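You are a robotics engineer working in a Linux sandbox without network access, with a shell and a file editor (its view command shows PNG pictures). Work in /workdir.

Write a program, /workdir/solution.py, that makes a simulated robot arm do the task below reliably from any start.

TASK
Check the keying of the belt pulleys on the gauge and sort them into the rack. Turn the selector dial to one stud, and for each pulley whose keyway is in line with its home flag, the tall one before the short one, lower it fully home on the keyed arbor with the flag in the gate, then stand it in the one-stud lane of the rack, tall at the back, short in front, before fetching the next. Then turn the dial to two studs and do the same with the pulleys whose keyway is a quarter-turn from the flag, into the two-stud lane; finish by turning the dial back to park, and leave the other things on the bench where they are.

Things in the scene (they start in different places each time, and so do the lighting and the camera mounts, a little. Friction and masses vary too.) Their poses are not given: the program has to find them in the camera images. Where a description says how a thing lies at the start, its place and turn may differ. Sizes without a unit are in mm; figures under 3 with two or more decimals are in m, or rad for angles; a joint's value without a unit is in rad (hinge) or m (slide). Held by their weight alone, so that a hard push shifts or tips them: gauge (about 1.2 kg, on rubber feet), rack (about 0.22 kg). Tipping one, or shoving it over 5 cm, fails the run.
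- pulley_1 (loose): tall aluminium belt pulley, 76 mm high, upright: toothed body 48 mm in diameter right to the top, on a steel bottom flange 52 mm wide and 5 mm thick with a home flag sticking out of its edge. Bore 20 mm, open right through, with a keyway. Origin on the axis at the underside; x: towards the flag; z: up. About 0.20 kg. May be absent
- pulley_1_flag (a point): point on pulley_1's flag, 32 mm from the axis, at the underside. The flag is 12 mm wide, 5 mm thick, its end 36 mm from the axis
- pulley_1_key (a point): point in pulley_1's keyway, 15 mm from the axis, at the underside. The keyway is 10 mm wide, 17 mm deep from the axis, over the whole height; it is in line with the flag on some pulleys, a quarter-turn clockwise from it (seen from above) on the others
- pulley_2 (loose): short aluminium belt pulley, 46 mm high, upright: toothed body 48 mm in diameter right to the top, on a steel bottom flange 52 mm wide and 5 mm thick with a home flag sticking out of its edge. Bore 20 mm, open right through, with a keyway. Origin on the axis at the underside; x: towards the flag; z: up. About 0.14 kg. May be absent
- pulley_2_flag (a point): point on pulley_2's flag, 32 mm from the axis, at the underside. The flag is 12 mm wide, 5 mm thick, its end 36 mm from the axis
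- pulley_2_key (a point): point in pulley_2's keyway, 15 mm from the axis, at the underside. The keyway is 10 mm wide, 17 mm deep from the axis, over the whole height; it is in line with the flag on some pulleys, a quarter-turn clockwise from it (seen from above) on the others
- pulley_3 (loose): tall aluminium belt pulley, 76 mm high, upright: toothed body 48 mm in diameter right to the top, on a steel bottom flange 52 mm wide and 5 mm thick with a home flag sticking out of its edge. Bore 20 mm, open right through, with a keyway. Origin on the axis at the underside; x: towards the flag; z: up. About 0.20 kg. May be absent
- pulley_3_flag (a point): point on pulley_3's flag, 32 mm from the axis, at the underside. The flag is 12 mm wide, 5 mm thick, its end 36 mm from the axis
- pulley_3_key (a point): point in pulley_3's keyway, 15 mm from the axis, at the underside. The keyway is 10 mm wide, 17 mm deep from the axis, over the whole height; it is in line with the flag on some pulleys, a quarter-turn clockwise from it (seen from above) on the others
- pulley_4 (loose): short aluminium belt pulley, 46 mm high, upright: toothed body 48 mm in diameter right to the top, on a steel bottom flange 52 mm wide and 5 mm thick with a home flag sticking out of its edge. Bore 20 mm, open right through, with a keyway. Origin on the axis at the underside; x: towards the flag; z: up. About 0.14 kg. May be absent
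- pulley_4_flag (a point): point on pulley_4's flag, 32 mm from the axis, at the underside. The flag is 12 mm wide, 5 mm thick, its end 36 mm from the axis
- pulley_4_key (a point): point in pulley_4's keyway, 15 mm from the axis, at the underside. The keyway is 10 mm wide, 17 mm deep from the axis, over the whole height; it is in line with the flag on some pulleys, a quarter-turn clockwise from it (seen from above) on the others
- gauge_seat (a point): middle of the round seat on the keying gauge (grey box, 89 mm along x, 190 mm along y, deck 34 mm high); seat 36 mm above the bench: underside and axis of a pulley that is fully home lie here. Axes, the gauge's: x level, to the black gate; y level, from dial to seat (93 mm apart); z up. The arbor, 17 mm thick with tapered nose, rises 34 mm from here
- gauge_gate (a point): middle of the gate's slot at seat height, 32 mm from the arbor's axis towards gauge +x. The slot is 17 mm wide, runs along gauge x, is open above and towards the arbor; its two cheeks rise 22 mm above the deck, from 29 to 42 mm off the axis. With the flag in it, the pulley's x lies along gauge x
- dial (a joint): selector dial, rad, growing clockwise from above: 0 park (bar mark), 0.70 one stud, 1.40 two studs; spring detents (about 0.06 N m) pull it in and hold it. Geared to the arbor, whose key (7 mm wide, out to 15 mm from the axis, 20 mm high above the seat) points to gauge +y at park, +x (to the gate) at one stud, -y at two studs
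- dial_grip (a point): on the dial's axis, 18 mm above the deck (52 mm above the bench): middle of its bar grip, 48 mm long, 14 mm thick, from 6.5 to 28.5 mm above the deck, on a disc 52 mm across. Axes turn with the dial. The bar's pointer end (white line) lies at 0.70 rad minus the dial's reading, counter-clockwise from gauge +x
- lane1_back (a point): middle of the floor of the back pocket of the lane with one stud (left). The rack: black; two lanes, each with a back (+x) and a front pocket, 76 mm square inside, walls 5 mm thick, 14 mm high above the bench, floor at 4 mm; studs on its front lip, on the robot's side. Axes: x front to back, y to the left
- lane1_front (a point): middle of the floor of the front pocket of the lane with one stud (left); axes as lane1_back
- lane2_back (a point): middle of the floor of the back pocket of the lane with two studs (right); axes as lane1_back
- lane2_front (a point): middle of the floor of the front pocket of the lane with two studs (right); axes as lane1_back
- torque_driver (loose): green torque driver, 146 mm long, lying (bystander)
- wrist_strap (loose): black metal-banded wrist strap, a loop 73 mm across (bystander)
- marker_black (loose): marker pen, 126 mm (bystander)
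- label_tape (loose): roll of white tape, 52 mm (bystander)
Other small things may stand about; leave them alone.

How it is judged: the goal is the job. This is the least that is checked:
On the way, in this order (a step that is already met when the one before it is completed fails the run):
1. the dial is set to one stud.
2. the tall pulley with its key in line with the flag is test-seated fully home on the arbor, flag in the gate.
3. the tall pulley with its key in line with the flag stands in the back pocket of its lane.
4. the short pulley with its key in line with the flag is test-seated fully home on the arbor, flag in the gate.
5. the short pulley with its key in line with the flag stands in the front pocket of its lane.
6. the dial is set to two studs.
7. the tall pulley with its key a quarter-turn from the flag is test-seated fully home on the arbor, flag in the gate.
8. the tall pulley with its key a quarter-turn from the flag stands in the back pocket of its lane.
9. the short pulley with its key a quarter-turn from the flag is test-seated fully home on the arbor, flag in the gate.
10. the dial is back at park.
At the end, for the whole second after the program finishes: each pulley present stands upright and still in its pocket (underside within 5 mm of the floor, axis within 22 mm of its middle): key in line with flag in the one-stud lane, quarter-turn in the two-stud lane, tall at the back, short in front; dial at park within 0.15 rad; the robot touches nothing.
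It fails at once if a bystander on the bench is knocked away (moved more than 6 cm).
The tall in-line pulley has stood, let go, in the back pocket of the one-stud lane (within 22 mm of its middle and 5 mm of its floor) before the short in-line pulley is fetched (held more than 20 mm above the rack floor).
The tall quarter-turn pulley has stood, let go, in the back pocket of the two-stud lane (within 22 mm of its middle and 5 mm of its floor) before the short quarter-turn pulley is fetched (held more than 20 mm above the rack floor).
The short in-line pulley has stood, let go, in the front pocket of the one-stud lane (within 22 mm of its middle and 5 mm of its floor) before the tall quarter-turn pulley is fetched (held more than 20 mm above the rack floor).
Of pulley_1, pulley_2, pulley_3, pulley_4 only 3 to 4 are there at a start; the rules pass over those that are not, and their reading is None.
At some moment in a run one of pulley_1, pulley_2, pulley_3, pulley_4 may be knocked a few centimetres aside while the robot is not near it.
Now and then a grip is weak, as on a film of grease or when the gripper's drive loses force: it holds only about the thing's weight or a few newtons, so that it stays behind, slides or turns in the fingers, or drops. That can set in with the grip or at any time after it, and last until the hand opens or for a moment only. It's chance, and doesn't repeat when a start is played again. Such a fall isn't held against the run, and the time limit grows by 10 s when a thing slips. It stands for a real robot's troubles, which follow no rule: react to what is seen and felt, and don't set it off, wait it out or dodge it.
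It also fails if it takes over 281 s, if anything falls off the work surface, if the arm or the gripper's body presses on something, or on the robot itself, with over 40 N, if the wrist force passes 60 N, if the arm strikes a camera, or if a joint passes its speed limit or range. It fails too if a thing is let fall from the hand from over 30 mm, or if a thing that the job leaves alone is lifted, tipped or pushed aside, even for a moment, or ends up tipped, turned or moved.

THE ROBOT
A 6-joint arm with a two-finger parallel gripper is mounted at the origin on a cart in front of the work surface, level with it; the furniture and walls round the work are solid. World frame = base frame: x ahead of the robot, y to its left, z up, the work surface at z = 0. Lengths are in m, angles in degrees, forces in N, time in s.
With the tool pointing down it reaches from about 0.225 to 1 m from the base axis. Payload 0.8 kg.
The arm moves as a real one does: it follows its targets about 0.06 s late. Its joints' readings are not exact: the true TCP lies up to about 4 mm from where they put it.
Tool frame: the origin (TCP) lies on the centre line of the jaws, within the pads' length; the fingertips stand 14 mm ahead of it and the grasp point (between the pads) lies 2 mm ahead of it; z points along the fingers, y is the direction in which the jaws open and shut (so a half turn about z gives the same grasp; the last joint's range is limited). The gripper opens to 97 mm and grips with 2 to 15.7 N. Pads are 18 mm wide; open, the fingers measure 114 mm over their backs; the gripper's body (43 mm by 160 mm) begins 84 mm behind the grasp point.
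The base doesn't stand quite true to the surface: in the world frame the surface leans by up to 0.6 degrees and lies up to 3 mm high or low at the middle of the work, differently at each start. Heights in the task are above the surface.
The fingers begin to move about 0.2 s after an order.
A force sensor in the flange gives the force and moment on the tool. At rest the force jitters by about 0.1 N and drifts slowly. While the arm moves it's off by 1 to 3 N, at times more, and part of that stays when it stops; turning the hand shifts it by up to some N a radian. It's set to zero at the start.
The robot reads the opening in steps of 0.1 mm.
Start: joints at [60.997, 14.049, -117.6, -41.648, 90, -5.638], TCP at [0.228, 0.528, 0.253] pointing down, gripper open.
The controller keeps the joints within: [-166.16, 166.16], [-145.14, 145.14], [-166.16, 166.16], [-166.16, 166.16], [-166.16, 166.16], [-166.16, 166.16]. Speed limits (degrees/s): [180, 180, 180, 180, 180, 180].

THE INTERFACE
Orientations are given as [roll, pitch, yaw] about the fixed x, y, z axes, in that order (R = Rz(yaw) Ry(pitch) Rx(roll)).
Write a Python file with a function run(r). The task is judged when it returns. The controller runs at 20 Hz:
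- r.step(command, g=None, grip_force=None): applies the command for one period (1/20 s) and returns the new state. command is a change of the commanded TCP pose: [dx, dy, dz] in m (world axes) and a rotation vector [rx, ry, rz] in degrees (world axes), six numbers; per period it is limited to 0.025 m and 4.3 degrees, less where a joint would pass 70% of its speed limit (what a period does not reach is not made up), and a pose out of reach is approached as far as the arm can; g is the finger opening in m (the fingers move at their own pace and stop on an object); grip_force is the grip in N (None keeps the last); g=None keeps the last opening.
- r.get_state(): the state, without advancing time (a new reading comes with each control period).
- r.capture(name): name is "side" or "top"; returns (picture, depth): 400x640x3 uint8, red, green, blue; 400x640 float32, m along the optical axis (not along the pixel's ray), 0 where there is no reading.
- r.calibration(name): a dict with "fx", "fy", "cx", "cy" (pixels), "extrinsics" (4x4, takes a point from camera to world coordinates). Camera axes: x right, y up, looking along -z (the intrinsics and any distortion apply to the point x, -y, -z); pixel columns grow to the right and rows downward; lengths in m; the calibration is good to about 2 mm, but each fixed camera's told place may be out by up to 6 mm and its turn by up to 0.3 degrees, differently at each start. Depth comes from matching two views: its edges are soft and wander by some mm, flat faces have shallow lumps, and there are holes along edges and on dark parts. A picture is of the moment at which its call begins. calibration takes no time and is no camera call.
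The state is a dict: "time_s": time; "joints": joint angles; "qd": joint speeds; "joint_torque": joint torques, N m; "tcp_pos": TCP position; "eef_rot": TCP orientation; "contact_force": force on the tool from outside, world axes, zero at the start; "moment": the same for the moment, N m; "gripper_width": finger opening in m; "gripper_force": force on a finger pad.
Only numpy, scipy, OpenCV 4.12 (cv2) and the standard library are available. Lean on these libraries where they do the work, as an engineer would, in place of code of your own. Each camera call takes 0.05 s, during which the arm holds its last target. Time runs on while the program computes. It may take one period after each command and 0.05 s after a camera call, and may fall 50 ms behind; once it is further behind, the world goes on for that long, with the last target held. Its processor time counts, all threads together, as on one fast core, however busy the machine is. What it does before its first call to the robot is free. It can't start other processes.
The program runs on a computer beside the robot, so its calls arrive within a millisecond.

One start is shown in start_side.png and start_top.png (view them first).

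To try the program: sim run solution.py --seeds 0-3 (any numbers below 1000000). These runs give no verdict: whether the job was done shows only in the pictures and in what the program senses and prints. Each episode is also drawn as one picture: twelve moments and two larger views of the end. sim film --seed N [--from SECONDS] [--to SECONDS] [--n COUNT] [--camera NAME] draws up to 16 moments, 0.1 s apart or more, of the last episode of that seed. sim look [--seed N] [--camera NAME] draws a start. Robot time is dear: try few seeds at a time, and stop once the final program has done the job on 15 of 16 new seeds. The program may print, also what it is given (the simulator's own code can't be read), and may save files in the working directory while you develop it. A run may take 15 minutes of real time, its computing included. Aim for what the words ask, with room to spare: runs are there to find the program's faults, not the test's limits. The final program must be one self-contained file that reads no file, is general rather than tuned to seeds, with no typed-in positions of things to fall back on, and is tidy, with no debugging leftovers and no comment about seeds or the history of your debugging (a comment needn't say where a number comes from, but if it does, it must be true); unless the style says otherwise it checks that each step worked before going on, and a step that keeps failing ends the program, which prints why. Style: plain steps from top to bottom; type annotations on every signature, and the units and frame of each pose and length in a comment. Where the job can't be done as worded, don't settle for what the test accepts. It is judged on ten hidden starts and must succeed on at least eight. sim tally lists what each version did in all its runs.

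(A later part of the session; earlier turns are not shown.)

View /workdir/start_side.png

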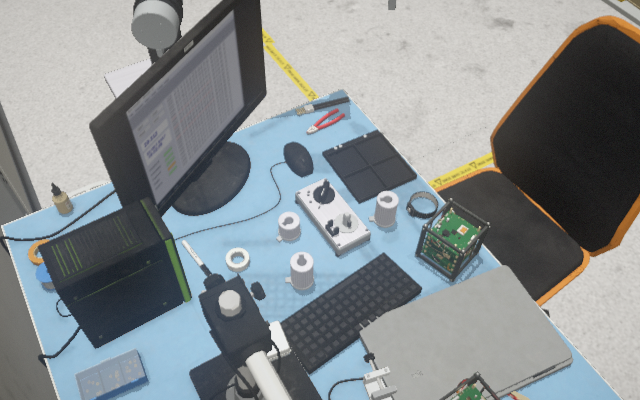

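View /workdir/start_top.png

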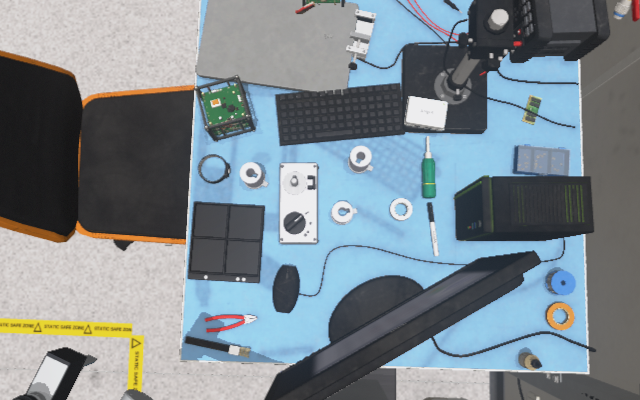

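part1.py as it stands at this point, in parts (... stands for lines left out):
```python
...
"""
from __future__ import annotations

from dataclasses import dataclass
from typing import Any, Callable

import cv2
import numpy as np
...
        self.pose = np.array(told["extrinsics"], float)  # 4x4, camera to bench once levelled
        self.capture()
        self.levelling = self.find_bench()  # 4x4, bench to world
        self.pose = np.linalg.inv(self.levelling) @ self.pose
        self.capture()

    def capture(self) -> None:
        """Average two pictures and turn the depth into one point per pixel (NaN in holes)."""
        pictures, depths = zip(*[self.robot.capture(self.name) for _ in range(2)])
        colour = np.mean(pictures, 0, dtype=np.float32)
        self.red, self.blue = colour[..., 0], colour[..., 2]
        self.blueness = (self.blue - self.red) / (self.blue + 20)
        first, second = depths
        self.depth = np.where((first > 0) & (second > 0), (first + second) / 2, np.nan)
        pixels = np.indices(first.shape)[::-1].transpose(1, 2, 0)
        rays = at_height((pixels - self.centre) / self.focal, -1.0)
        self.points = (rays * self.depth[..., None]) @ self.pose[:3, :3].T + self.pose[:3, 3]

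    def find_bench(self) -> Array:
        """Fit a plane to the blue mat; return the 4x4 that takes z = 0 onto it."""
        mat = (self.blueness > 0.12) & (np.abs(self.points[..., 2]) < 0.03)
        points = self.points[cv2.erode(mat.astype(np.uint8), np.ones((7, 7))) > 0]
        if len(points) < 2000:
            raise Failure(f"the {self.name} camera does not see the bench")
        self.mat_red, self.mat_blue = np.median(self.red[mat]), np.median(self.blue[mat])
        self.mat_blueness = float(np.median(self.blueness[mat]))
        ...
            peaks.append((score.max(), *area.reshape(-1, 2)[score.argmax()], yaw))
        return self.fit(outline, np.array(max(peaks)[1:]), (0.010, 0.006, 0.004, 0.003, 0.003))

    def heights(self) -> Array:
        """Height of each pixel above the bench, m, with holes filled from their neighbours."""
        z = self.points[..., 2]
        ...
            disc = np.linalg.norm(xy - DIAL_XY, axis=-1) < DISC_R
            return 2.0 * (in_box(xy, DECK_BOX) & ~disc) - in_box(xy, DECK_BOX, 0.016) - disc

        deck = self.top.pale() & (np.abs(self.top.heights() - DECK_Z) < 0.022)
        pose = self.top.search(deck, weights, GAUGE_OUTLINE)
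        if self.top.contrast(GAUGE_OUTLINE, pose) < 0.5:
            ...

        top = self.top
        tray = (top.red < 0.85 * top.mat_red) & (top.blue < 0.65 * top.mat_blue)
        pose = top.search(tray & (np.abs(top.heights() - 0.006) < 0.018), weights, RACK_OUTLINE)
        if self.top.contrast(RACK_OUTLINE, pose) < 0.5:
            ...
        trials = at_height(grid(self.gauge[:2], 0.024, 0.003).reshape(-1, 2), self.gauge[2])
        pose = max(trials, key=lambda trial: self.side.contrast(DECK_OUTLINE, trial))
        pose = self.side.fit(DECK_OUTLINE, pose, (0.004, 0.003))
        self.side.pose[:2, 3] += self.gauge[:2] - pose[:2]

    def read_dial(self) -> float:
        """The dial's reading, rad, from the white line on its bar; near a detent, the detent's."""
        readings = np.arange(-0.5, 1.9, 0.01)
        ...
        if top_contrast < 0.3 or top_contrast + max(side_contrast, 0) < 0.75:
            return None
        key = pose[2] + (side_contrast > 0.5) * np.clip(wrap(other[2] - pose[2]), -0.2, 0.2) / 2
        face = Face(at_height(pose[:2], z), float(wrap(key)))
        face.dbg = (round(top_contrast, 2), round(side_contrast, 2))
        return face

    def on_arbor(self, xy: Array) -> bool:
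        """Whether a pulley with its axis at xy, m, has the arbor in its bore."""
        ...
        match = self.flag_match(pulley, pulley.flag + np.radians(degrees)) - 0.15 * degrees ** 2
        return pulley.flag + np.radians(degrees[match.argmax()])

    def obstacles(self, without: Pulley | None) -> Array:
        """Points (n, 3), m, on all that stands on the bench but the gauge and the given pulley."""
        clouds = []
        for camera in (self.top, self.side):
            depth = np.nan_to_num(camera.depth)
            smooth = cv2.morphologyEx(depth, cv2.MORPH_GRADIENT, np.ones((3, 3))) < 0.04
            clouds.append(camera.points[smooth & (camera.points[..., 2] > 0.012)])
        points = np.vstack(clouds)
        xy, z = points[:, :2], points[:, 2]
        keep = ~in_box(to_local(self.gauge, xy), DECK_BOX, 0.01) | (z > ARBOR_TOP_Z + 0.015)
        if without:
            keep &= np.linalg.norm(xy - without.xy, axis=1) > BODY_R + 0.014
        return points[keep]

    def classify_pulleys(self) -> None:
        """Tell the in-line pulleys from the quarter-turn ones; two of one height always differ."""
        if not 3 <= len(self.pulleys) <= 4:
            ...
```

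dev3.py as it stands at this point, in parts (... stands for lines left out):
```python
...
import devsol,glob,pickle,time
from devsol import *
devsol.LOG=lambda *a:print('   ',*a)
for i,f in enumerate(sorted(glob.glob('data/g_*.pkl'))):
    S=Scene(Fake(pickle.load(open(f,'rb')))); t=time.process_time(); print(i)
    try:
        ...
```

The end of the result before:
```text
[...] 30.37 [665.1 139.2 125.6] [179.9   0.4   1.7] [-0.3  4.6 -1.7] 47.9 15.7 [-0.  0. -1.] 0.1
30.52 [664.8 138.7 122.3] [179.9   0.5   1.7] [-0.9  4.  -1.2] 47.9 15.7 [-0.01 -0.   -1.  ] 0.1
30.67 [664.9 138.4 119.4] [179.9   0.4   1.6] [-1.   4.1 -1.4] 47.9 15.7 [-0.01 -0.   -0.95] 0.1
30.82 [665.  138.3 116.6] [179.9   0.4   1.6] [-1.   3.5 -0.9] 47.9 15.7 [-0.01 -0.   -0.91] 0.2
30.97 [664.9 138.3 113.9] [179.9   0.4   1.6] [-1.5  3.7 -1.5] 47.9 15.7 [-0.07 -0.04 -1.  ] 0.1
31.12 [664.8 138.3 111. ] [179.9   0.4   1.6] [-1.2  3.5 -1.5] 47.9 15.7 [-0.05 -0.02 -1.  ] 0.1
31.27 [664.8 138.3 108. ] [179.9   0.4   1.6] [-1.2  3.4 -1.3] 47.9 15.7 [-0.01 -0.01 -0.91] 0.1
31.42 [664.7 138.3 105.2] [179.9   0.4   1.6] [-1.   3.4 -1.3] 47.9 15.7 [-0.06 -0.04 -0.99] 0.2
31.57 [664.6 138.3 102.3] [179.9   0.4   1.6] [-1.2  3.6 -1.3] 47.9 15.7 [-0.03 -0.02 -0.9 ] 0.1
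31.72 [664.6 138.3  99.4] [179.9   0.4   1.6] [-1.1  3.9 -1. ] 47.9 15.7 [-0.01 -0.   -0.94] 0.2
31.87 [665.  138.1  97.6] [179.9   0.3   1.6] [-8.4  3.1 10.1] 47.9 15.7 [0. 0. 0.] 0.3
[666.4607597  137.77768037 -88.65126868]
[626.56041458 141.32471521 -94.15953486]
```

```bash
cd /workdir; python3 - <<'E'
s=open('part1.py').read()
s=s.replace("from dataclasses import dataclass\n","from dataclasses import dataclass\nfrom functools import cache\n")
s=s.replace('''        self.pose = np.linalg.inv(self.levelling) @ self.pose
        self.capture()
''','''        self.pose = np.linalg.inv(self.levelling) @ self.pose
        self.project_depth()
''')
a=s.index("    def capture(self)"); b=s.index("    def find_bench(")
s=s[:a]+'''    def capture(self) -> None:
        """Take a picture and its depth."""
        picture, depth = self.robot.capture(self.name)
        self.red, self.blue = picture[..., 0].astype(np.float32), picture[..., 2].astype(np.float32)
        self.blueness = (self.blue - self.red) / (self.blue + 20)
        self.depth = cv2.medianBlur(depth, 3)  # m, 0 in holes
        self.project_depth()

    def project_depth(self) -> None:
        """Give each pixel a point (NaN in holes) and a height (holes filled from nearby); m."""
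        pixels = np.indices(self.depth.shape)[::-1].transpose(1, 2, 0)
        rays = at_height((pixels - self.centre) / self.focal, -1.0)
        depth = np.where(self.depth > 0, self.depth, np.nan)
        self.points = (rays * depth[..., None]) @ self.pose[:3, :3].T + self.pose[:3, 3]
        z = self.points[..., 2]
        self.heights = np.where(np.isnan(z), maximum_filter(np.nan_to_num(z, nan=-1.0), 5), z)

'''+s[b:]
a=s.index("    def heights(self)"); b=s.index("    def pale(")
s=s[:a]+s[b:]
s=s.replace(".heights()",".heights")
s=s.replace("        self.side.pose[:2, 3] += self.gauge[:2] - pose[:2]\n","        self.side.pose[:2, 3] += self.gauge[:2] - pose[:2]\n        self.side.project_depth()\n")
a=s.index("    def obstacles("); b=s.index("    def classify_pulleys(")
s=s[:a]+'''    def obstacles(self, without: Pulley | None) -> Array:
        """Points (n, 3), m, on everything that stands on the bench except the given pulley."""
        clouds = []
        for camera in (self.top, self.side):
            smooth = cv2.morphologyEx(camera.depth, cv2.MORPH_GRADIENT, np.ones((3, 3))) < 0.04
            clouds.append(camera.points[smooth & (camera.points[..., 2] > 0.012)])
        points = np.vstack(clouds)
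        # The hand has to come close to the dial, arbor and gate, so only their deck counts.
        on_deck = in_box(to_local(self.gauge, points[:, :2]), DECK_BOX, 0.01)
        points[on_deck & (points[:, 2] > DECK_Z) & (points[:, 2] < ARBOR_TOP_Z + 0.01), 2] = DECK_Z
        if without:
            points = points[np.linalg.norm(points[:, :2] - without.xy, axis=1) > BODY_R + 0.014]
        return points

'''+s[b:]
s=s.replace('''        face = Face(at_height(pose[:2], z), float(wrap(key)))
        face.dbg = (round(top_contrast, 2), round(side_contrast, 2))
        return face
''','''        return Face(at_height(pose[:2], z), float(wrap(key)))
''')
open('part1.py','w').write(s)
E
cat > part2.py <<'E'

# ---------------------------------------------------------------- the hand and its room

# Arm, m: shoulder height, three links, the wrist's sideways offset, wrist to grasp point.
SHOULDER_Z, UPPER_ARM, FOREARM, WRIST_LINK = 0.2455, 0.49055, 0.40893, 0.14755
WRIST_SIDE, TOOL = 0.05648, 0.1991
GRASP_AHEAD, TIP_AHEAD = 0.002, 0.012  # m: TCP to grasp point, grasp point to fingertips
MAX_YAW = np.radians(135)  # keeps the last joint within its range over the work
FULL_GRIP = 15.7  # N
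PULLEY_OPENING = 0.068  # m
TRAVEL_Z = 0.165  # m, of the grasp point: the empty hand clears a tall pulley on the arbor
LOOKOUT = np.array([0.48, 0.50, 0.18])  # m: the hand waits here, where it hides nothing
RATE = 20  # control periods per second


@dataclass(frozen=True, eq=False)
class Hand:
    """Pose of the hand. The jaws always open level; the tool leans about their axis."""
    point: Array  # m, the grasp point
    yaw: float  # rad, direction in which the wrist leans, square to the jaws' axis
    lean: float  # rad, from upright

    def rotation(self) -> Rotation:
        """Tool frame to bench frame."""
        return Rotation.from_euler("xyz", [np.pi, self.lean, self.yaw])

    def jaws(self) -> Array:
        """Unit vector along which the jaws open."""
        return at_height(heading(self.yaw + np.pi / 2), 0.0)

    def at(self, z: float) -> Hand:
        """The same pose with the grasp point at height z, m."""
        return Hand(at_height(self.point[:2], z), self.yaw, self.lean)

    def up(self, rise: float) -> Hand:
        """The same pose raised by `rise`, m."""
        return self.at(self.point[2] + rise)

    def moved(self, shift: Array, turn: float = 0.0) -> Hand:
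        """The pose shifted by a vector, m, and turned about the vertical, rad."""
        return Hand(self.point + shift, self.yaw + turn, self.lean)

    def polar(self) -> Array:
        """The pose about the robot's base: radius, m; azimuth, rad; z, m; yaw and lean, rad."""
        x, y, z = self.point
        return np.array([np.hypot(x, y), np.arctan2(y, x), z, self.yaw, self.lean])


def arm_spheres(hand: Hand) -> tuple[Array, Array, Array]:
    """Forearm, wrist and hand as rows of spheres: centres, radii and the gaps wanted; m."""
    across, jaws, forward = hand.rotation().as_matrix().T
    wrist = hand.point - TOOL * forward
    azimuth = np.arctan2(wrist[1], wrist[0]) - np.arcsin(WRIST_SIDE / np.hypot(*wrist[:2]))
    out, left = at_height(heading(np.array([azimuth, azimuth + np.pi / 2])), 0.0)
    link = np.cross(forward, left)
    motor = wrist - WRIST_SIDE * left - WRIST_LINK * link / np.linalg.norm(link)
    reach, rise = motor @ out, motor[2] - SHOULDER_Z
    span = np.hypot(reach, rise)
    pitch = np.arctan2(rise, reach) + np.arccos(
        min((UPPER_ARM ** 2 + span ** 2 - FOREARM ** 2) / (2 * UPPER_ARM * span), 1.0))
    elbow = UPPER_ARM * np.cos(pitch) * out + [0, 0, SHOULDER_Z + UPPER_ARM * np.sin(pitch)]
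    rods = [  # from, to, radius, wanted gap
        (elbow + 0.012 * left, motor + 0.012 * left, 0.031, 0.030),
        (motor - 0.03 * left, motor + 0.05 * left, 0.035, 0.030),
        (motor + WRIST_SIDE * left, wrist, 0.035, 0.030)]
    for back in (0.100, 0.140):
        body = hand.point - back * forward
        rods.append((body - 0.07 * jaws, body + 0.07 * jaws, 0.028, 0.020))
    for side, edge in ((1, 1), (1, -1), (-1, 1), (-1, -1)):
        finger = hand.point + side * (PULLEY_OPENING / 2 + 0.004) * jaws + edge * 0.005 * across
        rods.append((finger + 0.008 * forward, finger - 0.08 * forward, 0.004, 0.014))
    starts, ends, radii, wanted = map(np.array, zip(*rods))
    return np.linspace(starts, ends, 20), radii, wanted


def choose(plans: list[list[Hand]], obstacles: Array) -> list[Hand]:
    """The sequence of poses with the most room; among equals the least leaning and turning."""
    waiting_arm = cKDTree(arm_spheres(Hand(LOOKOUT, 0.0, 0.0))[0].reshape(-1, 3))
    others = np.isinf(waiting_arm.query(obstacles, distance_upper_bound=0.07)[0])
    tree = cKDTree(obstacles[others], balanced_tree=False)

    @cache
    def room(hand: Hand) -> float:
        """The least gap as a share of the gap wanted there, at most 1."""
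        centres, radii, wanted = arm_spheres(hand)
        gaps = tree.query(centres, distance_upper_bound=0.07)[0] - radii
        return min((gaps / wanted).min(), 1.0)

    def effort(plan: list[Hand]) -> float:
        return 0.35 * abs(plan[0].lean) + 0.03 * sum(abs(hand.yaw) for hand in plan)

    best, best_score = None, -np.inf
    for plan in sorted((p for p in plans if all(abs(h.yaw) < MAX_YAW for h in p)), key=effort):
        needed = max(best_score + effort(plan), 0.0)
        if needed < 1 and all(room(hand) > needed for hand in plan):
            best, best_score = plan, min(map(room, plan)) - effort(plan)
    if best is None:
        raise Failure("the arm has no room to reach the next thing")
    LOG("plan", [(h.point.round(3), round(np.degrees(h.yaw)), round(np.degrees(h.lean)), round(room(h), 2)) for h in best])
    return best


def smooth(time: Array) -> Array:
    """The share of a move done at these shares of its duration, starting and ending at rest."""
    time = np.clip(time, 0, 1)
    return time * time * (3 - 2 * time)


class Arm:
    """Moves the hand in the bench frame and reads its senses."""

    def __init__(self, robot: Any, levelling: Array) -> None:
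        self.robot = robot
        self.tilt, self.origin = levelling[:3, :3], levelling[:3, 3].copy()  # bench to world
        self.state = robot.get_state()
        self.opening, self.grip_force = self.width(), FULL_GRIP  # m, N
        self.zero = np.zeros(3)  # N, world: the force reading when nothing is touched
        self.sent_position = np.array(self.state["tcp_pos"])  # m, world
        self.sent_rotation = Rotation.from_euler("xyz", self.state["eef_rot"], degrees=True)
        self.hand = Hand(self.point(), np.radians(self.state["eef_rot"][2]), 0.0)  # as commanded

    def point(self) -> Array:
        """Where the grasp point is measured to be, m."""
        rotation = Rotation.from_euler("xyz", self.state["eef_rot"], degrees=True)
        world = self.state["tcp_pos"] + rotation.apply([0, 0, GRASP_AHEAD])
        return (world - self.origin) @ self.tilt

    def force(self) -> Array:
        """Force on the hand since the last tare, N, world axes."""
        return self.state["contact_force"] - self.zero

    def width(self) -> float:
        """Finger opening, m."""
        return self.state["gripper_width"]

    def holding(self) -> bool:
        """Whether the fingers are stopped by a pulley's body."""
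        return abs(self.width() - 2 * BODY_R) < 0.003

    def firm(self) -> bool:
        """Whether the fingers hold a pulley with most of their force."""
        return self.holding() and self.state["gripper_force"] > 0.6 * FULL_GRIP

    def command(self, hand: Hand) -> None:
        """Aim at a pose for one control period."""
        rotation = Rotation.from_matrix(self.tilt) * hand.rotation()
        position = self.tilt @ hand.point + self.origin - rotation.apply([0, 0, GRASP_AHEAD])
        change = np.r_[position - self.sent_position,
                       (rotation * self.sent_rotation.inv()).as_rotvec(degrees=True)]
        self.state = self.robot.step(change.tolist(), self.opening, self.grip_force)
        self.hand, self.sent_position, self.sent_rotation = hand, position, rotation

    def wait(self, seconds: float) -> Array:
        """Hold still; return the mean force meanwhile, N."""
        forces = []
        for _ in range(round(seconds * RATE)):
            self.command(self.hand)
            forces.append(self.force())
        return np.mean(forces, 0)

    def tare(self) -> None:
        """Come to rest and take the force felt there as zero."""
        self.wait(0.1)
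        self.zero = self.zero + self.wait(0.15)

    def take_up_sag(self) -> None:
        """At rest in free air: count the arm's standing error as commanded, so it is made up."""
        self.sent_position = np.array(self.state["tcp_pos"])

    def shift_frame(self, shift: Array) -> None:
        """Move the bench frame's origin by a vector, m, without moving the hand."""
        self.origin += self.tilt @ shift
        self.hand = self.hand.moved(-shift)

    def move(self, *goals: Hand, speed: float = 0.44,
             stop: Callable[[], bool] = lambda: False) -> bool:
        """Go through the poses at a peak speed, m/s, rounding the corners; False if stopped.

        Level moves bend round the robot's base, which keeps the forearm high.
        """
        poses = np.array([hand.polar() for hand in (self.hand, *goals)])
        legs = np.diff(poses, axis=0)
        outward, swing, rise, yaw, lean = legs.T
        length = np.linalg.norm([outward, swing * np.maximum(poses[1:, 0], poses[:-1, 0]), rise], axis=0)
        # Peak rates stay under the controller's limits, which drop whatever exceeds them.
        seconds = np.max([1.5 * length / speed, np.sqrt(6 * length / 1.6), np.full(len(legs), 0.2),
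                          1.5 * np.hypot(yaw, 1.5 * lean) / 1.35, 1.5 * abs(yaw - swing) / 1.8], 0)
        overlaps = np.minimum(0.3 * np.minimum(seconds[1:], seconds[:-1]), 0.2)
        begins = np.r_[0, np.cumsum(seconds[:-1] - overlaps)]
        for period in range(int(np.ceil((begins[-1] + seconds[-1]) * RATE))):
            shares = smooth(((period + 1) / RATE - begins) / seconds)
            radius, azimuth, z, *angles = poses[0] + shares @ legs
            self.command(Hand(at_height(radius * heading(azimuth), z), *angles))
            if stop():
                return False
        return True

    def travel(self, goal: Hand) -> None:
        """Take the empty hand to a pose by way of the travelling height."""
        rise = [self.hand.at(TRAVEL_Z)] if self.hand.point[2] < TRAVEL_Z else []
        over = [goal.at(TRAVEL_Z)] if goal.point[2] < TRAVEL_Z else []
        self.move(*rise, *over, goal)

    def lower(self, z: float, speed: float, limit: float) -> bool:
        """Go straight down to height z, m, at `speed`, m/s; True if met by `limit`, N, first."""
        while self.hand.point[2] > z:
            self.command(self.hand.at(max(self.hand.point[2] - speed / RATE, z)))
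            if self.force()[2] > limit:
                self.command(self.hand.at(self.point()[2] + 0.0003))
                return True
        return False

    def open(self, opening: float) -> None:
        """Open the fingers to `opening`, m, and wait until they are nearly there."""
        self.opening = opening
        for _ in range(RATE):
            if self.width() > opening - 0.003:
                break
            self.command(self.hand)
        self.grip_force = FULL_GRIP

    def close(self, force: float) -> float:
        """Close the fingers with a force, N, and wait until they stop; return the opening, m."""
        self.opening, self.grip_force = 0.0, force
        self.wait(0.3)
        for _ in range(RATE):
            before = self.width()
            self.wait(0.1)
            if abs(self.width() - before) < 0.00025:
                break
        return self.width()

    def give(self, slack: float) -> Array:
        """A small level step, m, that yields to any sideways force beyond `slack`, N."""
        push = self.force()[:2]
        size = np.linalg.norm(push) + 1e-9
        return at_height(push / size * np.clip(0.00012 * (size - slack), 0, 0.0006), 0.0)


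def look(arm: Arm, scene: Scene) -> None:
    """Move the arm out of the cameras' way and look at the bench."""
    arm.travel(Hand(LOOKOUT, np.clip(arm.hand.yaw, -0.8, 0.8), 0.0))
    scene.update()
    if not all(pulley.seen for pulley in scene.pulleys):  # one may have been sliding just then
        arm.wait(0.5)
        scene.update()
    LOG("look dial", round(scene.dial, 2), "gauge", (scene.gauge * [1000, 1000, 57.3]).round(1), [(str(p)[4:12], (p.xy * 1000).round(), round(p.base, 3), round(np.degrees(wrap(p.flag - scene.gauge[2]))), int(p.seen)) for p in scene.pulleys])


# ---------------------------------------------------------------- the dial

TRIES = 6
BAR_GRIP_Z = BAR_TOP_Z - 0.002  # m, of the grasp point: the fingertips go 14 mm down the bar
OVER_BAR_Z = BAR_TOP_Z + 0.026  # m, of the grasp point


def plan_bar_grip(scene: Scene, readings: list[float], offset: float = 0.0) -> list[Hand]:
    """Hand poses on the dial's bar at these readings, rad; offset pi/2 grips it by its ends."""
    point = at_height(to_bench(scene.gauge, DIAL_XY), BAR_GRIP_Z)
    bar = [scene.gauge[2] + ONE_STUD - reading + offset for reading in readings]
    plans = [[Hand(point, yaw + half_turns * np.pi, lean) for yaw in bar]
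             for half_turns in range(-2, 3) for lean in np.radians(np.arange(-20, 21, 5))]
    return choose(plans, scene.obstacles(None))


def straddle_bar(arm: Arm, hand: Hand, opening: float) -> bool:
    """Come down to this pose on the bar with the jaws at `opening`, m; False if they land on it."""
    arm.opening = opening
    if arm.hand.point[2] > TRAVEL_Z:
        arm.travel(hand.at(OVER_BAR_Z))
    else:
        arm.move(arm.hand.at(OVER_BAR_Z), hand.at(OVER_BAR_Z))
    arm.open(opening)
    arm.tare()
    return not arm.lower(hand.point[2], 0.04, 5.0)


def centre_on_bar(arm: Arm, size: float) -> bool:
    """Close softly on the bar, `size` m between the jaws, and shift until both pads touch it."""
    for _ in range(TRIES):
        excess = arm.close(2.5) - size
        push = arm.force() @ arm.hand.jaws()
        LOG("probe", round(excess * 1000, 2), round(push, 2))
        if excess < 0.0005:
            return excess > -0.002
        arm.move(arm.hand.moved(np.sign(push) * excess / 2 * arm.hand.jaws()), speed=0.03)
    return False


def feel_for_bar(arm: Arm, hand: Hand, size: float) -> None:
    """Find the bar, `size` m between the jaws, near this pose, and correct the arm's frame."""
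    for aside in (0.0, 0.012, -0.012):  # m, square to the jaws' axis
        trial = hand.moved(at_height(aside * heading(hand.yaw), 0.0))
        if straddle_bar(arm, trial, size + 0.044):
            arm.wait(0.15)
            arm.take_up_sag()
            if centre_on_bar(arm, size):
                arm.shift_frame((arm.point() - hand.point) @ hand.jaws() * hand.jaws())
                arm.open(size + 0.018)
                return
        arm.open(size + 0.044)
    raise Failure("the fingers could not find the dial's bar")


def calibrate(arm: Arm, scene: Scene) -> None:
    """Touch the dial's bar from three sides, to learn how the arm and the camera disagree."""
    by_ends, = plan_bar_grip(scene, [scene.dial], np.pi / 2)
    by_sides, = plan_bar_grip(scene, [scene.dial])
    feel_for_bar(arm, by_ends, BAR_LENGTH)
    feel_for_bar(arm, by_sides, BAR_THICKNESS)

    arm.move(arm.hand.at(OVER_BAR_Z), Hand(by_sides.at(OVER_BAR_Z).point, by_sides.yaw, 0.0))
    arm.close(FULL_GRIP)
    arm.tare()
    if not arm.lower(BAR_TOP_Z - 0.004, 0.02, 3.0):
        raise Failure("the fingertips did not meet the top of the dial's bar")
    arm.shift_frame(np.array([0, 0, arm.point()[2] - TIP_AHEAD - BAR_TOP_Z]))
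    LOG("calibrated", ((arm.origin - scene.top.levelling[:3, 3]) * 1000).round(1))


def twist_bar(arm: Arm, yaw: float) -> bool:
    """Grip the bar lightly and turn the hand to a yaw, rad; True if the bar came all the way."""
    if arm.close(8.0) < BAR_THICKNESS - 0.002:
        return False
    start = arm.hand.yaw
    periods = int(RATE * (0.3 + 1.2 * abs(yaw - start)))
    for share in smooth(np.arange(1, periods + 1) / periods):
        slack = 2.0 + 4.0 * abs(arm.hand.yaw - start)  # N: the sensor's zero moves with the turn
        arm.command(arm.hand.moved(arm.give(slack), start + share * (yaw - start) - arm.hand.yaw))
        if np.linalg.norm(arm.force()) > 30.0:
            return False
    arm.wait(0.2)
    LOG("twist", arm.width(), arm.force().round(1))
    return abs(arm.width() - BAR_THICKNESS) < 0.0008  # a bar left behind spreads the jaws


def set_dial(arm: Arm, scene: Scene, reading: float) -> None:
    """Turn the dial to a reading, rad, and check it by feel and in the camera."""
    for _ in range(TRIES):
        start, end = plan_bar_grip(scene, [scene.dial, reading])
        felt = straddle_bar(arm, start, BAR_THICKNESS + 0.022) and twist_bar(arm, end.yaw)
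        arm.open(BAR_THICKNESS + 0.022)
        look(arm, scene)
        if felt and scene.dial == reading:
            return
        print(f"The dial did not turn to {reading:.2f} rad.")
    raise Failure("the dial keeps failing to turn")


# ---------------------------------------------------------------- the pulleys

CARRY_GAP = 0.022  # m under a carried pulley, which may have slid down in the fingers
ARBOR_RISE, KEY_RISE = ARBOR_TOP_Z - SEAT_Z, KEY_TOP_Z - SEAT_Z  # m above the seat


def grip_height(pulley: Pulley) -> float:
    """Height of the grasp point above the underside, m; on the short one it clears the gate."""
    return pulley.height - (0.016 if pulley.height == TALL else 0.008)


def pocket(scene: Scene, pulley: Pulley) -> Array:
    """Middle of the pulley's pocket, m: in-line on the left, tall at the back."""
    signs = np.array([1 if pulley.height == TALL else -1, -1 if pulley.quarter else 1])
    return to_bench(scene.rack, POCKET_OFFSET * signs)


def is_home(scene: Scene, pulley: Pulley) -> bool:
    """Whether the pulley was seen down on the seat with its flag towards the gate."""
    return (pulley.seen and scene.on_arbor(pulley.xy) and pulley.base == SEAT_Z
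            and abs(wrap(pulley.flag - scene.gauge[2])) < np.radians(15))


def is_racked(scene: Scene, pulley: Pulley) -> bool:
    """Whether the pulley was seen standing in its pocket."""
    return pulley.seen and np.linalg.norm(pulley.xy - pocket(scene, pulley)) < 0.016


def plan_trip(scene: Scene, pulley: Pulley, via_seat: bool) -> list[Hand]:
    """Hand poses of one grip on a pulley: where it stands, on the seat if asked, in its pocket."""
    flag, above = scene.flag_direction(pulley), grip_height(pulley)
    plans = []
    for yaw in np.radians(np.arange(-120, 121, 15)):
        for lean in np.radians(np.arange(0, 51, 5)):
            stops = [Hand(at_height(pulley.xy, pulley.base + above), yaw, lean)]
            if via_seat:
                stops.append(Hand(at_height(scene.gauge[:2], SEAT_Z + above),
                                  yaw + wrap(scene.gauge[2] - flag), lean))
            # The flag has most room in a pocket when it points at a corner.
            for corner in scene.rack[2] + np.radians([45, 135, 225, 315]):
                place = at_height(pocket(scene, pulley) - 0.002 * heading(corner), FLOOR_Z + above)
                plans.append(stops + [Hand(place, yaw + wrap(corner - flag), lean)])
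    return choose(plans, scene.obstacles(pulley))


def close_on_pulley(arm: Arm) -> bool:
    """Close on the pulley between the fingers, afresh if the grip feels weak; True once firm."""
    for _ in range(TRIES):
        arm.close(FULL_GRIP)
        LOG("grip", arm.width(), round(arm.state["gripper_force"], 1), arm.force().round(1))
        if arm.firm() or not arm.holding():
            break
        print("The grip is weak.")
        arm.open(2 * BODY_R + 0.010)
    return arm.firm()


def fetch(arm: Arm, hand: Hand) -> bool:
    """Come down round a pulley and grip it; False if it is not where it was seen."""
    arm.opening = PULLEY_OPENING
    arm.travel(hand.up(0.038))
    arm.tare()
    if arm.lower(hand.point[2], 0.05, 5.0) and arm.point()[2] > hand.point[2] + 0.005:
        return False
    return close_on_pulley(arm)


def set_down(arm: Arm, hand: Hand) -> bool:
    """Lower the pulley to this pose of the hand; True if it is felt to stand, still in hand."""
    if arm.hand.point[2] > hand.point[2] + 0.030:
        arm.move(hand.up(0.030), speed=0.25)
    arm.tare()
    landed = arm.lower(hand.point[2] + 0.006, 0.04, 3.0) or arm.lower(hand.point[2] - 0.008, 0.02, 3.0)
    LOG("set down", ((arm.point() - hand.point) * 1000).round(1), arm.force().round(1), arm.width())
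    return landed and arm.holding()


def carry(arm: Arm, scene: Scene, pulley: Pulley, goal: Hand) -> bool:
    """Lift the gripped pulley clear of all in its way and take it over the goal; False if lost."""
    start = arm.hand
    way = np.linspace(start.point[:2], goal.point[:2], 30)
    tops = [p.base + p.height for p in scene.pulleys
            if p is not pulley and np.linalg.norm(way - p.xy, axis=1).min() < 0.085]
    z = max([ARBOR_TOP_Z] + tops) + CARRY_GAP + grip_height(pulley)

    if scene.on_arbor(start.point[:2]):
        while arm.hand.point[2] < ARBOR_TOP_Z + grip_height(pulley) and arm.firm():
            arm.command(arm.hand.moved(arm.give(2.0)).up(0.0025))
    if not (arm.firm() and arm.move(arm.hand.at(z), speed=0.2, stop=lambda: not arm.firm())):
        print(f"The grip on {pulley} gave way.")
        if arm.holding():
            set_down(arm, start)
        return False
    if not arm.move(goal.at(z), speed=0.28, stop=lambda: not arm.holding()):
        print(f"{pulley} dropped on the way.".capitalize())
    return arm.holding()


def press(arm: Arm, z: float) -> float:
    """Lower until stopped, yielding sideways; z, m, is the hand's height with the pulley home.

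    Returns how far, m, the hand went down under load, as when the fingers slide on the pulley.
    """
    heights, loaded = [arm.point()[2]], 0.0
    while arm.hand.point[2] > z - 0.006 and arm.holding() and len(heights) < 8 * RATE:
        load = arm.force()[2]
        stalled = len(heights) > 12 and heights[-12] - heights[-1] < 0.0003
        if load > 3.0 and (stalled or heights[-1] < z + 0.004):
            break
        fastest = 0.002 if heights[-1] > z + ARBOR_RISE + 0.006 else 0.001  # m per period
        down = np.clip(fastest * (4.0 - load) / 3, -0.0002, fastest)
        arm.command(arm.hand.moved(arm.give(0.8)).up(-down))
        heights.append(arm.point()[2])
        loaded += (load > 2.0) * (heights[-2] - heights[-1])
    return loaded


def insert(arm: Arm, home: Hand) -> bool:
    """Lower the pulley over the arbor, searching where it is blocked; True if felt to be home."""
    shifts = [0.004 * heading(home.yaw + angle) for angle in np.radians([0, 180, 90, 270])]
    turns = list(np.radians([4, -4, 8, -8, 12, -12]))
    arm.tare()
    loaded = press(arm, home.point[2])
    while arm.holding() and (left := arm.point()[2] - home.point[2]) > KEY_RISE - 0.004:
        LOG("blocked", ((arm.point() - home.point) * 1000).round(1), round(np.degrees(arm.hand.yaw - home.yaw), 1), arm.force().round(1), arm.width())
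        clear = arm.hand.up(0.003)
        if left > ARBOR_RISE - 0.004 and shifts:  # on the arbor's nose
            arm.move(clear, home.at(clear.point[2]).moved(at_height(shifts.pop(0), 0.0)))
        elif left <= ARBOR_RISE - 0.004 and turns:  # on the key or the gate
            arm.move(clear, Hand(clear.point, home.yaw + turns.pop(0), home.lean))
        else:
            return False
        loaded += press(arm, home.point[2])
    LOG("press", ((arm.point() - home.point) * 1000).round(1), round(loaded * 1000, 1), arm.force().round(1), arm.width())
    at_seat = abs(arm.point()[2] - home.point[2]) < 0.004 and arm.force()[2] > 3.0
    return arm.holding() and at_seat and loaded < 0.010


def seat(arm: Arm, scene: Scene, pulley: Pulley, start: Hand, home: Hand) -> bool:
    """Take the gripped pulley from `start` to `home` on the arbor; True if felt to be fully home."""
    if not carry(arm, scene, pulley, home):
        return False
    if insert(arm, home):
        arm.open(2 * BODY_R + 0.008)  # lets it settle flat on the seat
        return True
    print(f"{pulley} was not felt to go home.".capitalize())
    # Let go on the arbor's nose it would topple, so it goes back to where it stood.
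    on_nose = arm.point()[2] > home.point[2] + ARBOR_RISE - 0.006
    if on_nose and arm.holding() and carry(arm, scene, pulley, start):
        set_down(arm, start)
    return False


def sort_pulley(arm: Arm, scene: Scene, pulley: Pulley, tested: bool = False) -> None:
    """Test-seat a pulley unless that is done, then stand it in its pocket; check it and retry."""
    for _ in range(TRIES):
        if not pulley.seen:
            raise Failure(f"{pulley} is not standing upright anywhere in sight")
        reading = TWO_STUDS if pulley.quarter else ONE_STUD
        if not tested and scene.dial != reading:
            set_dial(arm, scene, reading)

        start, *home, end = plan_trip(scene, pulley, via_seat=not tested)
        held = fetch(arm, start)
        if held and not tested:
            tested = seat(arm, scene, pulley, start, *home)
            held = tested and close_on_pulley(arm)
        placed = held and carry(arm, scene, pulley, end) and set_down(arm, end)
        arm.open(PULLEY_OPENING)

        look(arm, scene)
        tested = tested or is_home(scene, pulley)
        if placed and is_racked(scene, pulley):
            print(f"{pulley} is tested and racked.".capitalize())
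            return
        print(f"{pulley} is not racked yet.".capitalize())
    raise Failure(f"{pulley} keeps failing to " + ("stand in its pocket" if tested else "go home"))


# ---------------------------------------------------------------- the job

def do_job(robot: Any) -> None:
    """The whole job, from the first look to the last check."""
    scene = Scene(robot)
    arm = Arm(robot, scene.top.levelling)
    calibrate(arm, scene)

    for quarter, reading in ((False, ONE_STUD), (True, TWO_STUDS)):
        set_dial(arm, scene, reading)
        lane = [pulley for pulley in scene.pulleys if pulley.quarter == quarter]
        for pulley in sorted(lane, key=lambda p: -p.height):
            sort_pulley(arm, scene, pulley)
    set_dial(arm, scene, PARK)

    for pulley in scene.pulleys:  # one may have been knocked since it was racked
        if not is_racked(scene, pulley):
            sort_pulley(arm, scene, pulley, tested=True)


def run(r: Any) -> None:
    """Entry point: do the job, or say why it had to stop."""
    cv2.setNumThreads(1)
    try:
        do_job(r)
        print("Done: every pulley is tested and racked, and the dial is at park.")
    except Failure as failure:
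        print(f"Stopped: {failure}.")
E
cat part1.py part2.py tail.py > devsol.py
cat > dev3.py <<'E'
from dev import Fake
import devsol,glob,pickle,time
from devsol import *
cv2.setNumThreads(1)
devsol.LOG=lambda *a:print('   ',*a)
for i,f in enumerate(sorted(glob.glob('data/g_*.pkl'))):
    S=Scene(Fake(pickle.load(open(f,'rb')))); t=time.process_time(); print(i,[str(p) for p in S.pulleys])
    try:
        plan_bar_grip(S,[0,.7])
        for p in S.pulleys: plan_trip(S,p,True)
    except Failure as e: print(e)
    print(time.process_time()-t)
E
OPENBLAS_NUM_THREADS=1 python3 dev3.py | sed 's/array//g'
```

```text
0 ['the short in-line pulley', 'the short quarter-turn pulley', 'the tall in-line pulley', 'the tall quarter-turn pulley']
    plan [(([0.561, 0.141, 0.06 ]), -49, -10, 0.96), (([0.561, 0.141, 0.06 ]), -89, -10, 0.98)]
    plan [(([0.622, 0.026, 0.038]), -15, 10, 1.0), (([0.654, 0.142, 0.074]), 6, 10, 1.0), (([0.473, 0.344, 0.042]), -42, 10, 1.0)]
    plan [(([0.65 , 0.263, 0.038]), -30, 0, 0.82), (([0.654, 0.142, 0.074]), 9, 0, 1.0), (([0.469, 0.264, 0.042]), -40, 0, 0.84)]
    plan [(([ 0.695, -0.085,  0.06 ]), 0, 5, 1.0), (([0.654, 0.142, 0.096]), 13, 5, 1.0), (([0.554, 0.34 , 0.064]), -35, 5, 1.0)]
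    plan [(([0.715, 0.021, 0.06 ]), 0, 0, 1.0), (([0.654, 0.142, 0.096]), -6, 0, 1.0), (([0.547, 0.26 , 0.064]), 35, 0, 1.0)]
1.2291166059999998
1 ['the tall quarter-turn pulley', 'the short in-line pulley', 'the short quarter-turn pulley', 'the tall in-line pulley']
    plan [(([0.567, 0.137, 0.06 ]), -46, 0, 1.0), (([0.567, 0.137, 0.06 ]), -86, 0, 1.0)]
    plan [(([ 0.574, -0.008,  0.06 ]), 15, 20, 1.0), (([0.66 , 0.143, 0.096]), 58, 20, 1.0), (([0.528, 0.265, 0.064]), 8, 20, 1.0)]
    plan [(([0.638, 0.299, 0.038]), -30, 0, 1.0), (([0.66 , 0.143, 0.074]), -16, 0, 1.0), (([0.445, 0.347, 0.042]), 24, 0, 1.0)]
    plan [(([0.697, 0.026, 0.038]), 15, 10, 1.0), (([0.66 , 0.143, 0.074]), -24, 10, 1.0), (([0.444, 0.266, 0.042]), 16, 10, 1.0)]
    plan [(([ 0.699, -0.067,  0.06 ]), 0, 0, 1.0), (([0.66 , 0.143, 0.096]), -6, 0, 1.0), (([0.526, 0.346, 0.064]), 34, 0, 1.0)]
1.0603732110000008
2 ['the short quarter-turn pulley', 'the short in-line pulley', 'the tall quarter-turn pulley', 'the tall in-line pulley']
    plan [(([0.556, 0.135, 0.06 ]), -49, -15, 0.96), (([0.556, 0.135, 0.06 ]), -89, -15, 0.96)]
    plan [(([0.615, 0.002, 0.038]), 0, 10, 1.0), (([0.649, 0.137, 0.074]), 26, 10, 1.0), (([0.459, 0.256, 0.042]), -22, 10, 1.0)]
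    plan [(([0.645, 0.291, 0.038]), -15, 0, 0.99), (([0.649, 0.137, 0.074]), -59, 0, 1.0), (([0.459, 0.337, 0.042]), -17, 0, 1.0)]
    plan [(([ 0.698, -0.091,  0.06 ]), 0, 5, 1.0), (([0.649, 0.137, 0.096]), 22, 5, 1.0), (([0.54 , 0.253, 0.064]), -26, 5, 1.0)]
    plan [(([0.706, 0.02 , 0.06 ]), 0, 0, 1.0), (([0.649, 0.137, 0.096]), -1, 0, 1.0), (([0.54 , 0.334, 0.064]), 41, 0, 1.0)]
0.9152830909999992
3 ['the tall in-line pulley', 'the short quarter-turn pulley', 'the short in-line pulley', 'the tall quarter-turn pulley']
    plan [(([0.555, 0.149, 0.06 ]), -52, 0, 0.9), (([0.555, 0.149, 0.06 ]), -92, 0, 0.9)]
    plan [(([0.591, 0.005, 0.06 ]), 15, 15, 0.99), (([0.648, 0.146, 0.096]), 45, 15, 1.0), (([0.577, 0.339, 0.064]), 0, 15, 1.0)]
    plan [(([0.676, 0.244, 0.038]), -30, 0, 1.0), (([0.648, 0.146, 0.074]), -21, 0, 1.0), (([0.49 , 0.262, 0.042]), 24, 0, 1.0)]
    plan [(([0.68 , 0.03 , 0.038]), -15, 0, 1.0), (([0.648, 0.146, 0.074]), -47, 0, 1.0), (([0.493, 0.343, 0.042]), -2, 0, 1.0)]
    plan [(([ 0.711, -0.056,  0.06 ]), 0, 0, 1.0), (([0.648, 0.146, 0.096]), -17, 0, 1.0), (([0.571, 0.259, 0.064]), 28, 0, 1.0)]
0.9094935880000001
4 ['the tall quarter-turn pulley', 'the short quarter-turn pulley', 'the tall in-line pulley', 'the short in-line pulley']
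    plan [(([0.573, 0.136, 0.06 ]), -49, 0, 1.0), (([0.573, 0.136, 0.06 ]), -89, 0, 1.0)]
    plan [(([0.567, 0.018, 0.06 ]), 15, 15, 1.0), (([0.666, 0.138, 0.096]), 6, 15, 1.0), (([0.544, 0.262, 0.064]), -41, 15, 1.0)]
    plan [(([0.646, 0.277, 0.038]), -15, 5, 1.0), (([0.666, 0.138, 0.074]), -41, 5, 1.0), (([0.461, 0.264, 0.042]), 1, 5, 1.0)]
    plan [(([ 0.683, -0.056,  0.06 ]), 0, 5, 1.0), (([0.666, 0.138, 0.096]), 33, 5, 1.0), (([0.546, 0.343, 0.064]), -14, 5, 1.0)]
    plan [(([0.692, 0.03 , 0.038]), -45, 0, 1.0), (([0.666, 0.138, 0.074]), -84, 0, 1.0), (([0.462, 0.345, 0.042]), -41, 0, 1.0)]
1.0015674239999974
5 ['the short quarter-turn pulley', 'the tall in-line pulley', 'the short in-line pulley', 'the tall quarter-turn pulley']
    plan [(([0.56 , 0.146, 0.06 ]), -54, 0, 1.0), (([0.56 , 0.146, 0.06 ]), -94, 0, 1.0)]
    plan [(([ 0.613, -0.01 ,  0.038]), -15, 15, 0.98), (([0.653, 0.139, 0.074]), -31, 15, 1.0), (([0.459, 0.258, 0.042]), 17, 15, 1.0)]
    plan [(([0.662, 0.245, 0.06 ]), -15, 0, 1.0), (([0.653, 0.139, 0.096]), 36, 0, 1.0), (([0.545, 0.337, 0.064]), -6, 0, 1.0)]
    plan [(([ 0.678, -0.081,  0.038]), 0, 10, 1.0), (([0.653, 0.139, 0.074]), -45, 10, 1.0), (([0.461, 0.339, 0.042]), 2, 10, 1.0)]
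    plan [(([0.705, 0.02 , 0.06 ]), 0, 0, 1.0), (([0.653, 0.139, 0.096]), 37, 0, 1.0), (([0.543, 0.256, 0.064]), -6, 0, 1.0)]
0.9474530540000003
6 ['the short quarter-turn pulley', 'the short in-line pulley', 'the tall in-line pulley']
    plan [(([0.534, 0.148, 0.06 ]), -54, -20, 0.87), (([0.534, 0.148, 0.06 ]), -94, -20, 0.95)]
    plan [(([ 0.573, -0.014,  0.038]), 0, 25, 1.0), (([0.627, 0.141, 0.074]), 1, 25, 1.0), (([0.464, 0.263, 0.042]), -43, 25, 1.0)]
    plan [(([ 0.694, -0.073,  0.038]), 0, 5, 1.0), (([0.627, 0.141, 0.074]), -27, 5, 1.0), (([0.465, 0.344, 0.042]), 20, 5, 1.0)]
    plan [(([0.702, 0.012, 0.06 ]), 0, 0, 1.0), (([0.627, 0.141, 0.096]), -43, 0, 1.0), (([0.546, 0.34 , 0.064]), 4, 0, 1.0)]
1.7603390099999991
7 ['the tall quarter-turn pulley', 'the short quarter-turn pulley', 'the tall in-line pulley', 'the short in-line pulley']
    plan [(([0.575, 0.147, 0.06 ]), -51, 0, 1.0), (([0.575, 0.147, 0.06 ]), -91, 0, 1.0)]
    plan [(([ 0.628, -0.012,  0.06 ]), 0, 10, 1.0), (([0.668, 0.145, 0.096]), 42, 10, 1.0), (([0.534, 0.257, 0.064]), -3, 10, 1.0)]
    plan [(([0.654, 0.249, 0.038]), -15, 10, 1.0), (([0.668, 0.145, 0.074]), -38, 10, 1.0), (([0.45 , 0.257, 0.042]), 7, 10, 1.0)]
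    plan [(([ 0.705, -0.073,  0.06 ]), 0, 5, 1.0), (([0.668, 0.145, 0.096]), -21, 5, 1.0), (([0.532, 0.338, 0.064]), 24, 5, 1.0)]
    plan [(([0.71 , 0.03 , 0.038]), -15, 0, 1.0), (([0.668, 0.145, 0.074]), 1, 0, 1.0), (([0.454, 0.338, 0.042]), -44, 0, 1.0)]
0.9108969379999969
8 ['the tall in-line pulley', 'the short quarter-turn pulley', 'the short in-line pulley', 'the tall quarter-turn pulley']
    plan [(([0.576, 0.146, 0.06 ]), -48, 0, 1.0), (([0.576, 0.146, 0.06 ]), -88, 0, 1.0)]
    plan [(([0.608, 0.036, 0.06 ]), 0, 10, 1.0), (([0.668, 0.15 , 0.096]), 47, 10, 1.0), (([0.569, 0.349, 0.064]), 2, 10, 1.0)]
    plan [(([0.666, 0.248, 0.038]), -30, 0, 1.0), (([0.668, 0.15 , 0.074]), -68, 0, 1.0), (([0.489, 0.264, 0.042]), -22, 0, 1.0)]
    plan [(([ 0.687, -0.064,  0.038]), 30, 5, 1.0), (([0.668, 0.15 , 0.074]), 8, 5, 1.0), (([0.488, 0.345, 0.042]), -37, 5, 1.0)]
    plan [(([0.699, 0.031, 0.06 ]), 0, 0, 1.0), (([0.668, 0.15 , 0.096]), -24, 0, 1.0), (([0.57 , 0.268, 0.064]), 22, 0, 1.0)]
0.8734456859999966
9 ['the tall quarter-turn pulley', 'the short in-line pulley', 'the tall in-line pulley', 'the short quarter-turn pulley']
    plan [(([0.566, 0.142, 0.06 ]), -48, 0, 1.0), (([0.566, 0.142, 0.06 ]), -88, 0, 1.0)]
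    plan [(([0.574, 0.01 , 0.06 ]), 15, 15, 1.0), (([0.659, 0.144, 0.096]), 5, 15, 1.0), (([0.555, 0.257, 0.064]), -38, 15, 1.0)]
    plan [(([0.672, 0.25 , 0.038]), 0, 0, 1.0), (([0.659, 0.144, 0.074]), 30, 0, 1.0), (([0.469, 0.333, 0.042]), -13, 0, 1.0)]
    plan [(([0.684, 0.019, 0.06 ]), 0, 0, 1.0), (([0.659, 0.144, 0.096]), 32, 0, 1.0), (([0.55 , 0.338, 0.064]), -11, 0, 1.0)]
    plan [(([ 0.715, -0.067,  0.038]), 0, 0, 1.0), (([0.659, 0.144, 0.074]), 47, 0, 1.0), (([0.474, 0.252, 0.042]), 4, 0, 1.0)]
1.6926831659999948
10 ['the short in-line pulley', 'the short quarter-turn pulley', 'the tall in-line pulley', 'the tall quarter-turn pulley']
    plan [(([0.568, 0.152, 0.06 ]), -47, 0, 1.0), (([0.568, 0.152, 0.06 ]), -87, 0, 1.0)]
    plan [(([0.588, 0.008, 0.038]), -15, 20, 1.0), (([0.661, 0.156, 0.074]), -11, 20, 1.0), (([0.483, 0.345, 0.042]), 33, 20, 1.0)]
    plan [(([0.672, 0.248, 0.038]), -15, 0, 1.0), (([0.661, 0.156, 0.074]), -9, 0, 1.0), (([0.486, 0.264, 0.042]), 35, 0, 1.0)]
    plan [(([ 0.686, -0.088,  0.06 ]), 0, 10, 1.0), (([0.661, 0.156, 0.096]), -33, 10, 1.0), (([0.564, 0.348, 0.064]), 11, 10, 1.0)]
    plan [(([0.691, 0.039, 0.06 ]), 0, 0, 1.0), (([0.661, 0.156, 0.096]), -9, 0, 1.0), (([0.567, 0.267, 0.064]), 35, 0, 1.0)]
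0.9581780619999947
11 ['the short quarter-turn pulley', 'the tall quarter-turn pulley', 'the tall in-line pulley']
    plan [(([0.535, 0.146, 0.06 ]), -54, 0, 0.86), (([0.535, 0.146, 0.06 ]), -94, 0, 0.86)]
    plan [(([0.575, 0.03 , 0.038]), 0, 15, 1.0), (([0.628, 0.139, 0.074]), 48, 15, 1.0), (([0.476, 0.259, 0.042]), 6, 15, 1.0)]
    plan [(([0.654, 0.238, 0.06 ]), -15, 0, 1.0), (([0.628, 0.139, 0.096]), 36, 0, 1.0), (([0.557, 0.257, 0.064]), -6, 0, 1.0)]
    plan [(([ 0.679, -0.02 ,  0.06 ]), 0, 0, 1.0), (([0.628, 0.139, 0.096]), -32, 0, 1.0), (([0.556, 0.338, 0.064]), 16, 0, 1.0)]
0.7710515250000043
12 ['the tall quarter-turn pulley', 'the short quarter-turn pulley', 'the tall in-line pulley', 'the short in-line pulley']
    plan [(([0.571, 0.155, 0.06 ]), -52, 0, 1.0), (([0.571, 0.155, 0.06 ]), -92, 0, 1.0)]
    plan [(([0.6  , 0.041, 0.06 ]), 0, 10, 1.0), (([0.664, 0.152, 0.096]), 1, 10, 1.0), (([0.54 , 0.262, 0.064]), 45, 10, 1.0)]
    plan [(([0.641, 0.274, 0.038]), -15, 5, 1.0), (([0.664, 0.152, 0.074]), -28, 5, 1.0), (([0.459, 0.267, 0.042]), 16, 5, 1.0)]
    plan [(([ 0.693, -0.089,  0.06 ]), 0, 10, 1.0), (([0.664, 0.152, 0.096]), -34, 10, 1.0), (([0.545, 0.343, 0.064]), 10, 10, 1.0)]
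    plan [(([0.702, 0.031, 0.038]), -15, 0, 1.0), (([0.664, 0.152, 0.074]), -7, 0, 1.0), (([0.464, 0.348, 0.042]), 37, 0, 1.0)]
0.8678683549999988
13 ['the tall quarter-turn pulley', 'the short quarter-turn pulley', 'the short in-line pulley', 'the tall in-line pulley']
    plan [(([0.56 , 0.148, 0.06 ]), -53, 0, 1.0), (([0.56 , 0.148, 0.06 ]), -94, 0, 1.0)]
    plan [(([ 0.584, -0.006,  0.06 ]), 0, 20, 1.0), (([0.653, 0.143, 0.096]), -37, 20, 1.0), (([0.566, 0.26 , 0.064]), 9, 20, 1.0)]
    plan [(([0.654, 0.245, 0.038]), -15, 0, 1.0), (([0.653, 0.143, 0.074]), -59, 0, 1.0), (([0.485, 0.264, 0.042]), -13, 0, 1.0)]
    plan [(([0.693, 0.01 , 0.038]), -15, 0, 1.0), (([0.653, 0.143, 0.074]), -22, 0, 1.0), (([0.488, 0.345, 0.042]), 24, 0, 1.0)]
    plan [(([ 0.71 , -0.083,  0.06 ]), 0, 5, 1.0), (([0.653, 0.143, 0.096]), 0, 5, 1.0), (([0.572, 0.341, 0.064]), -44, 5, 1.0)]
0.9521982810000011
```

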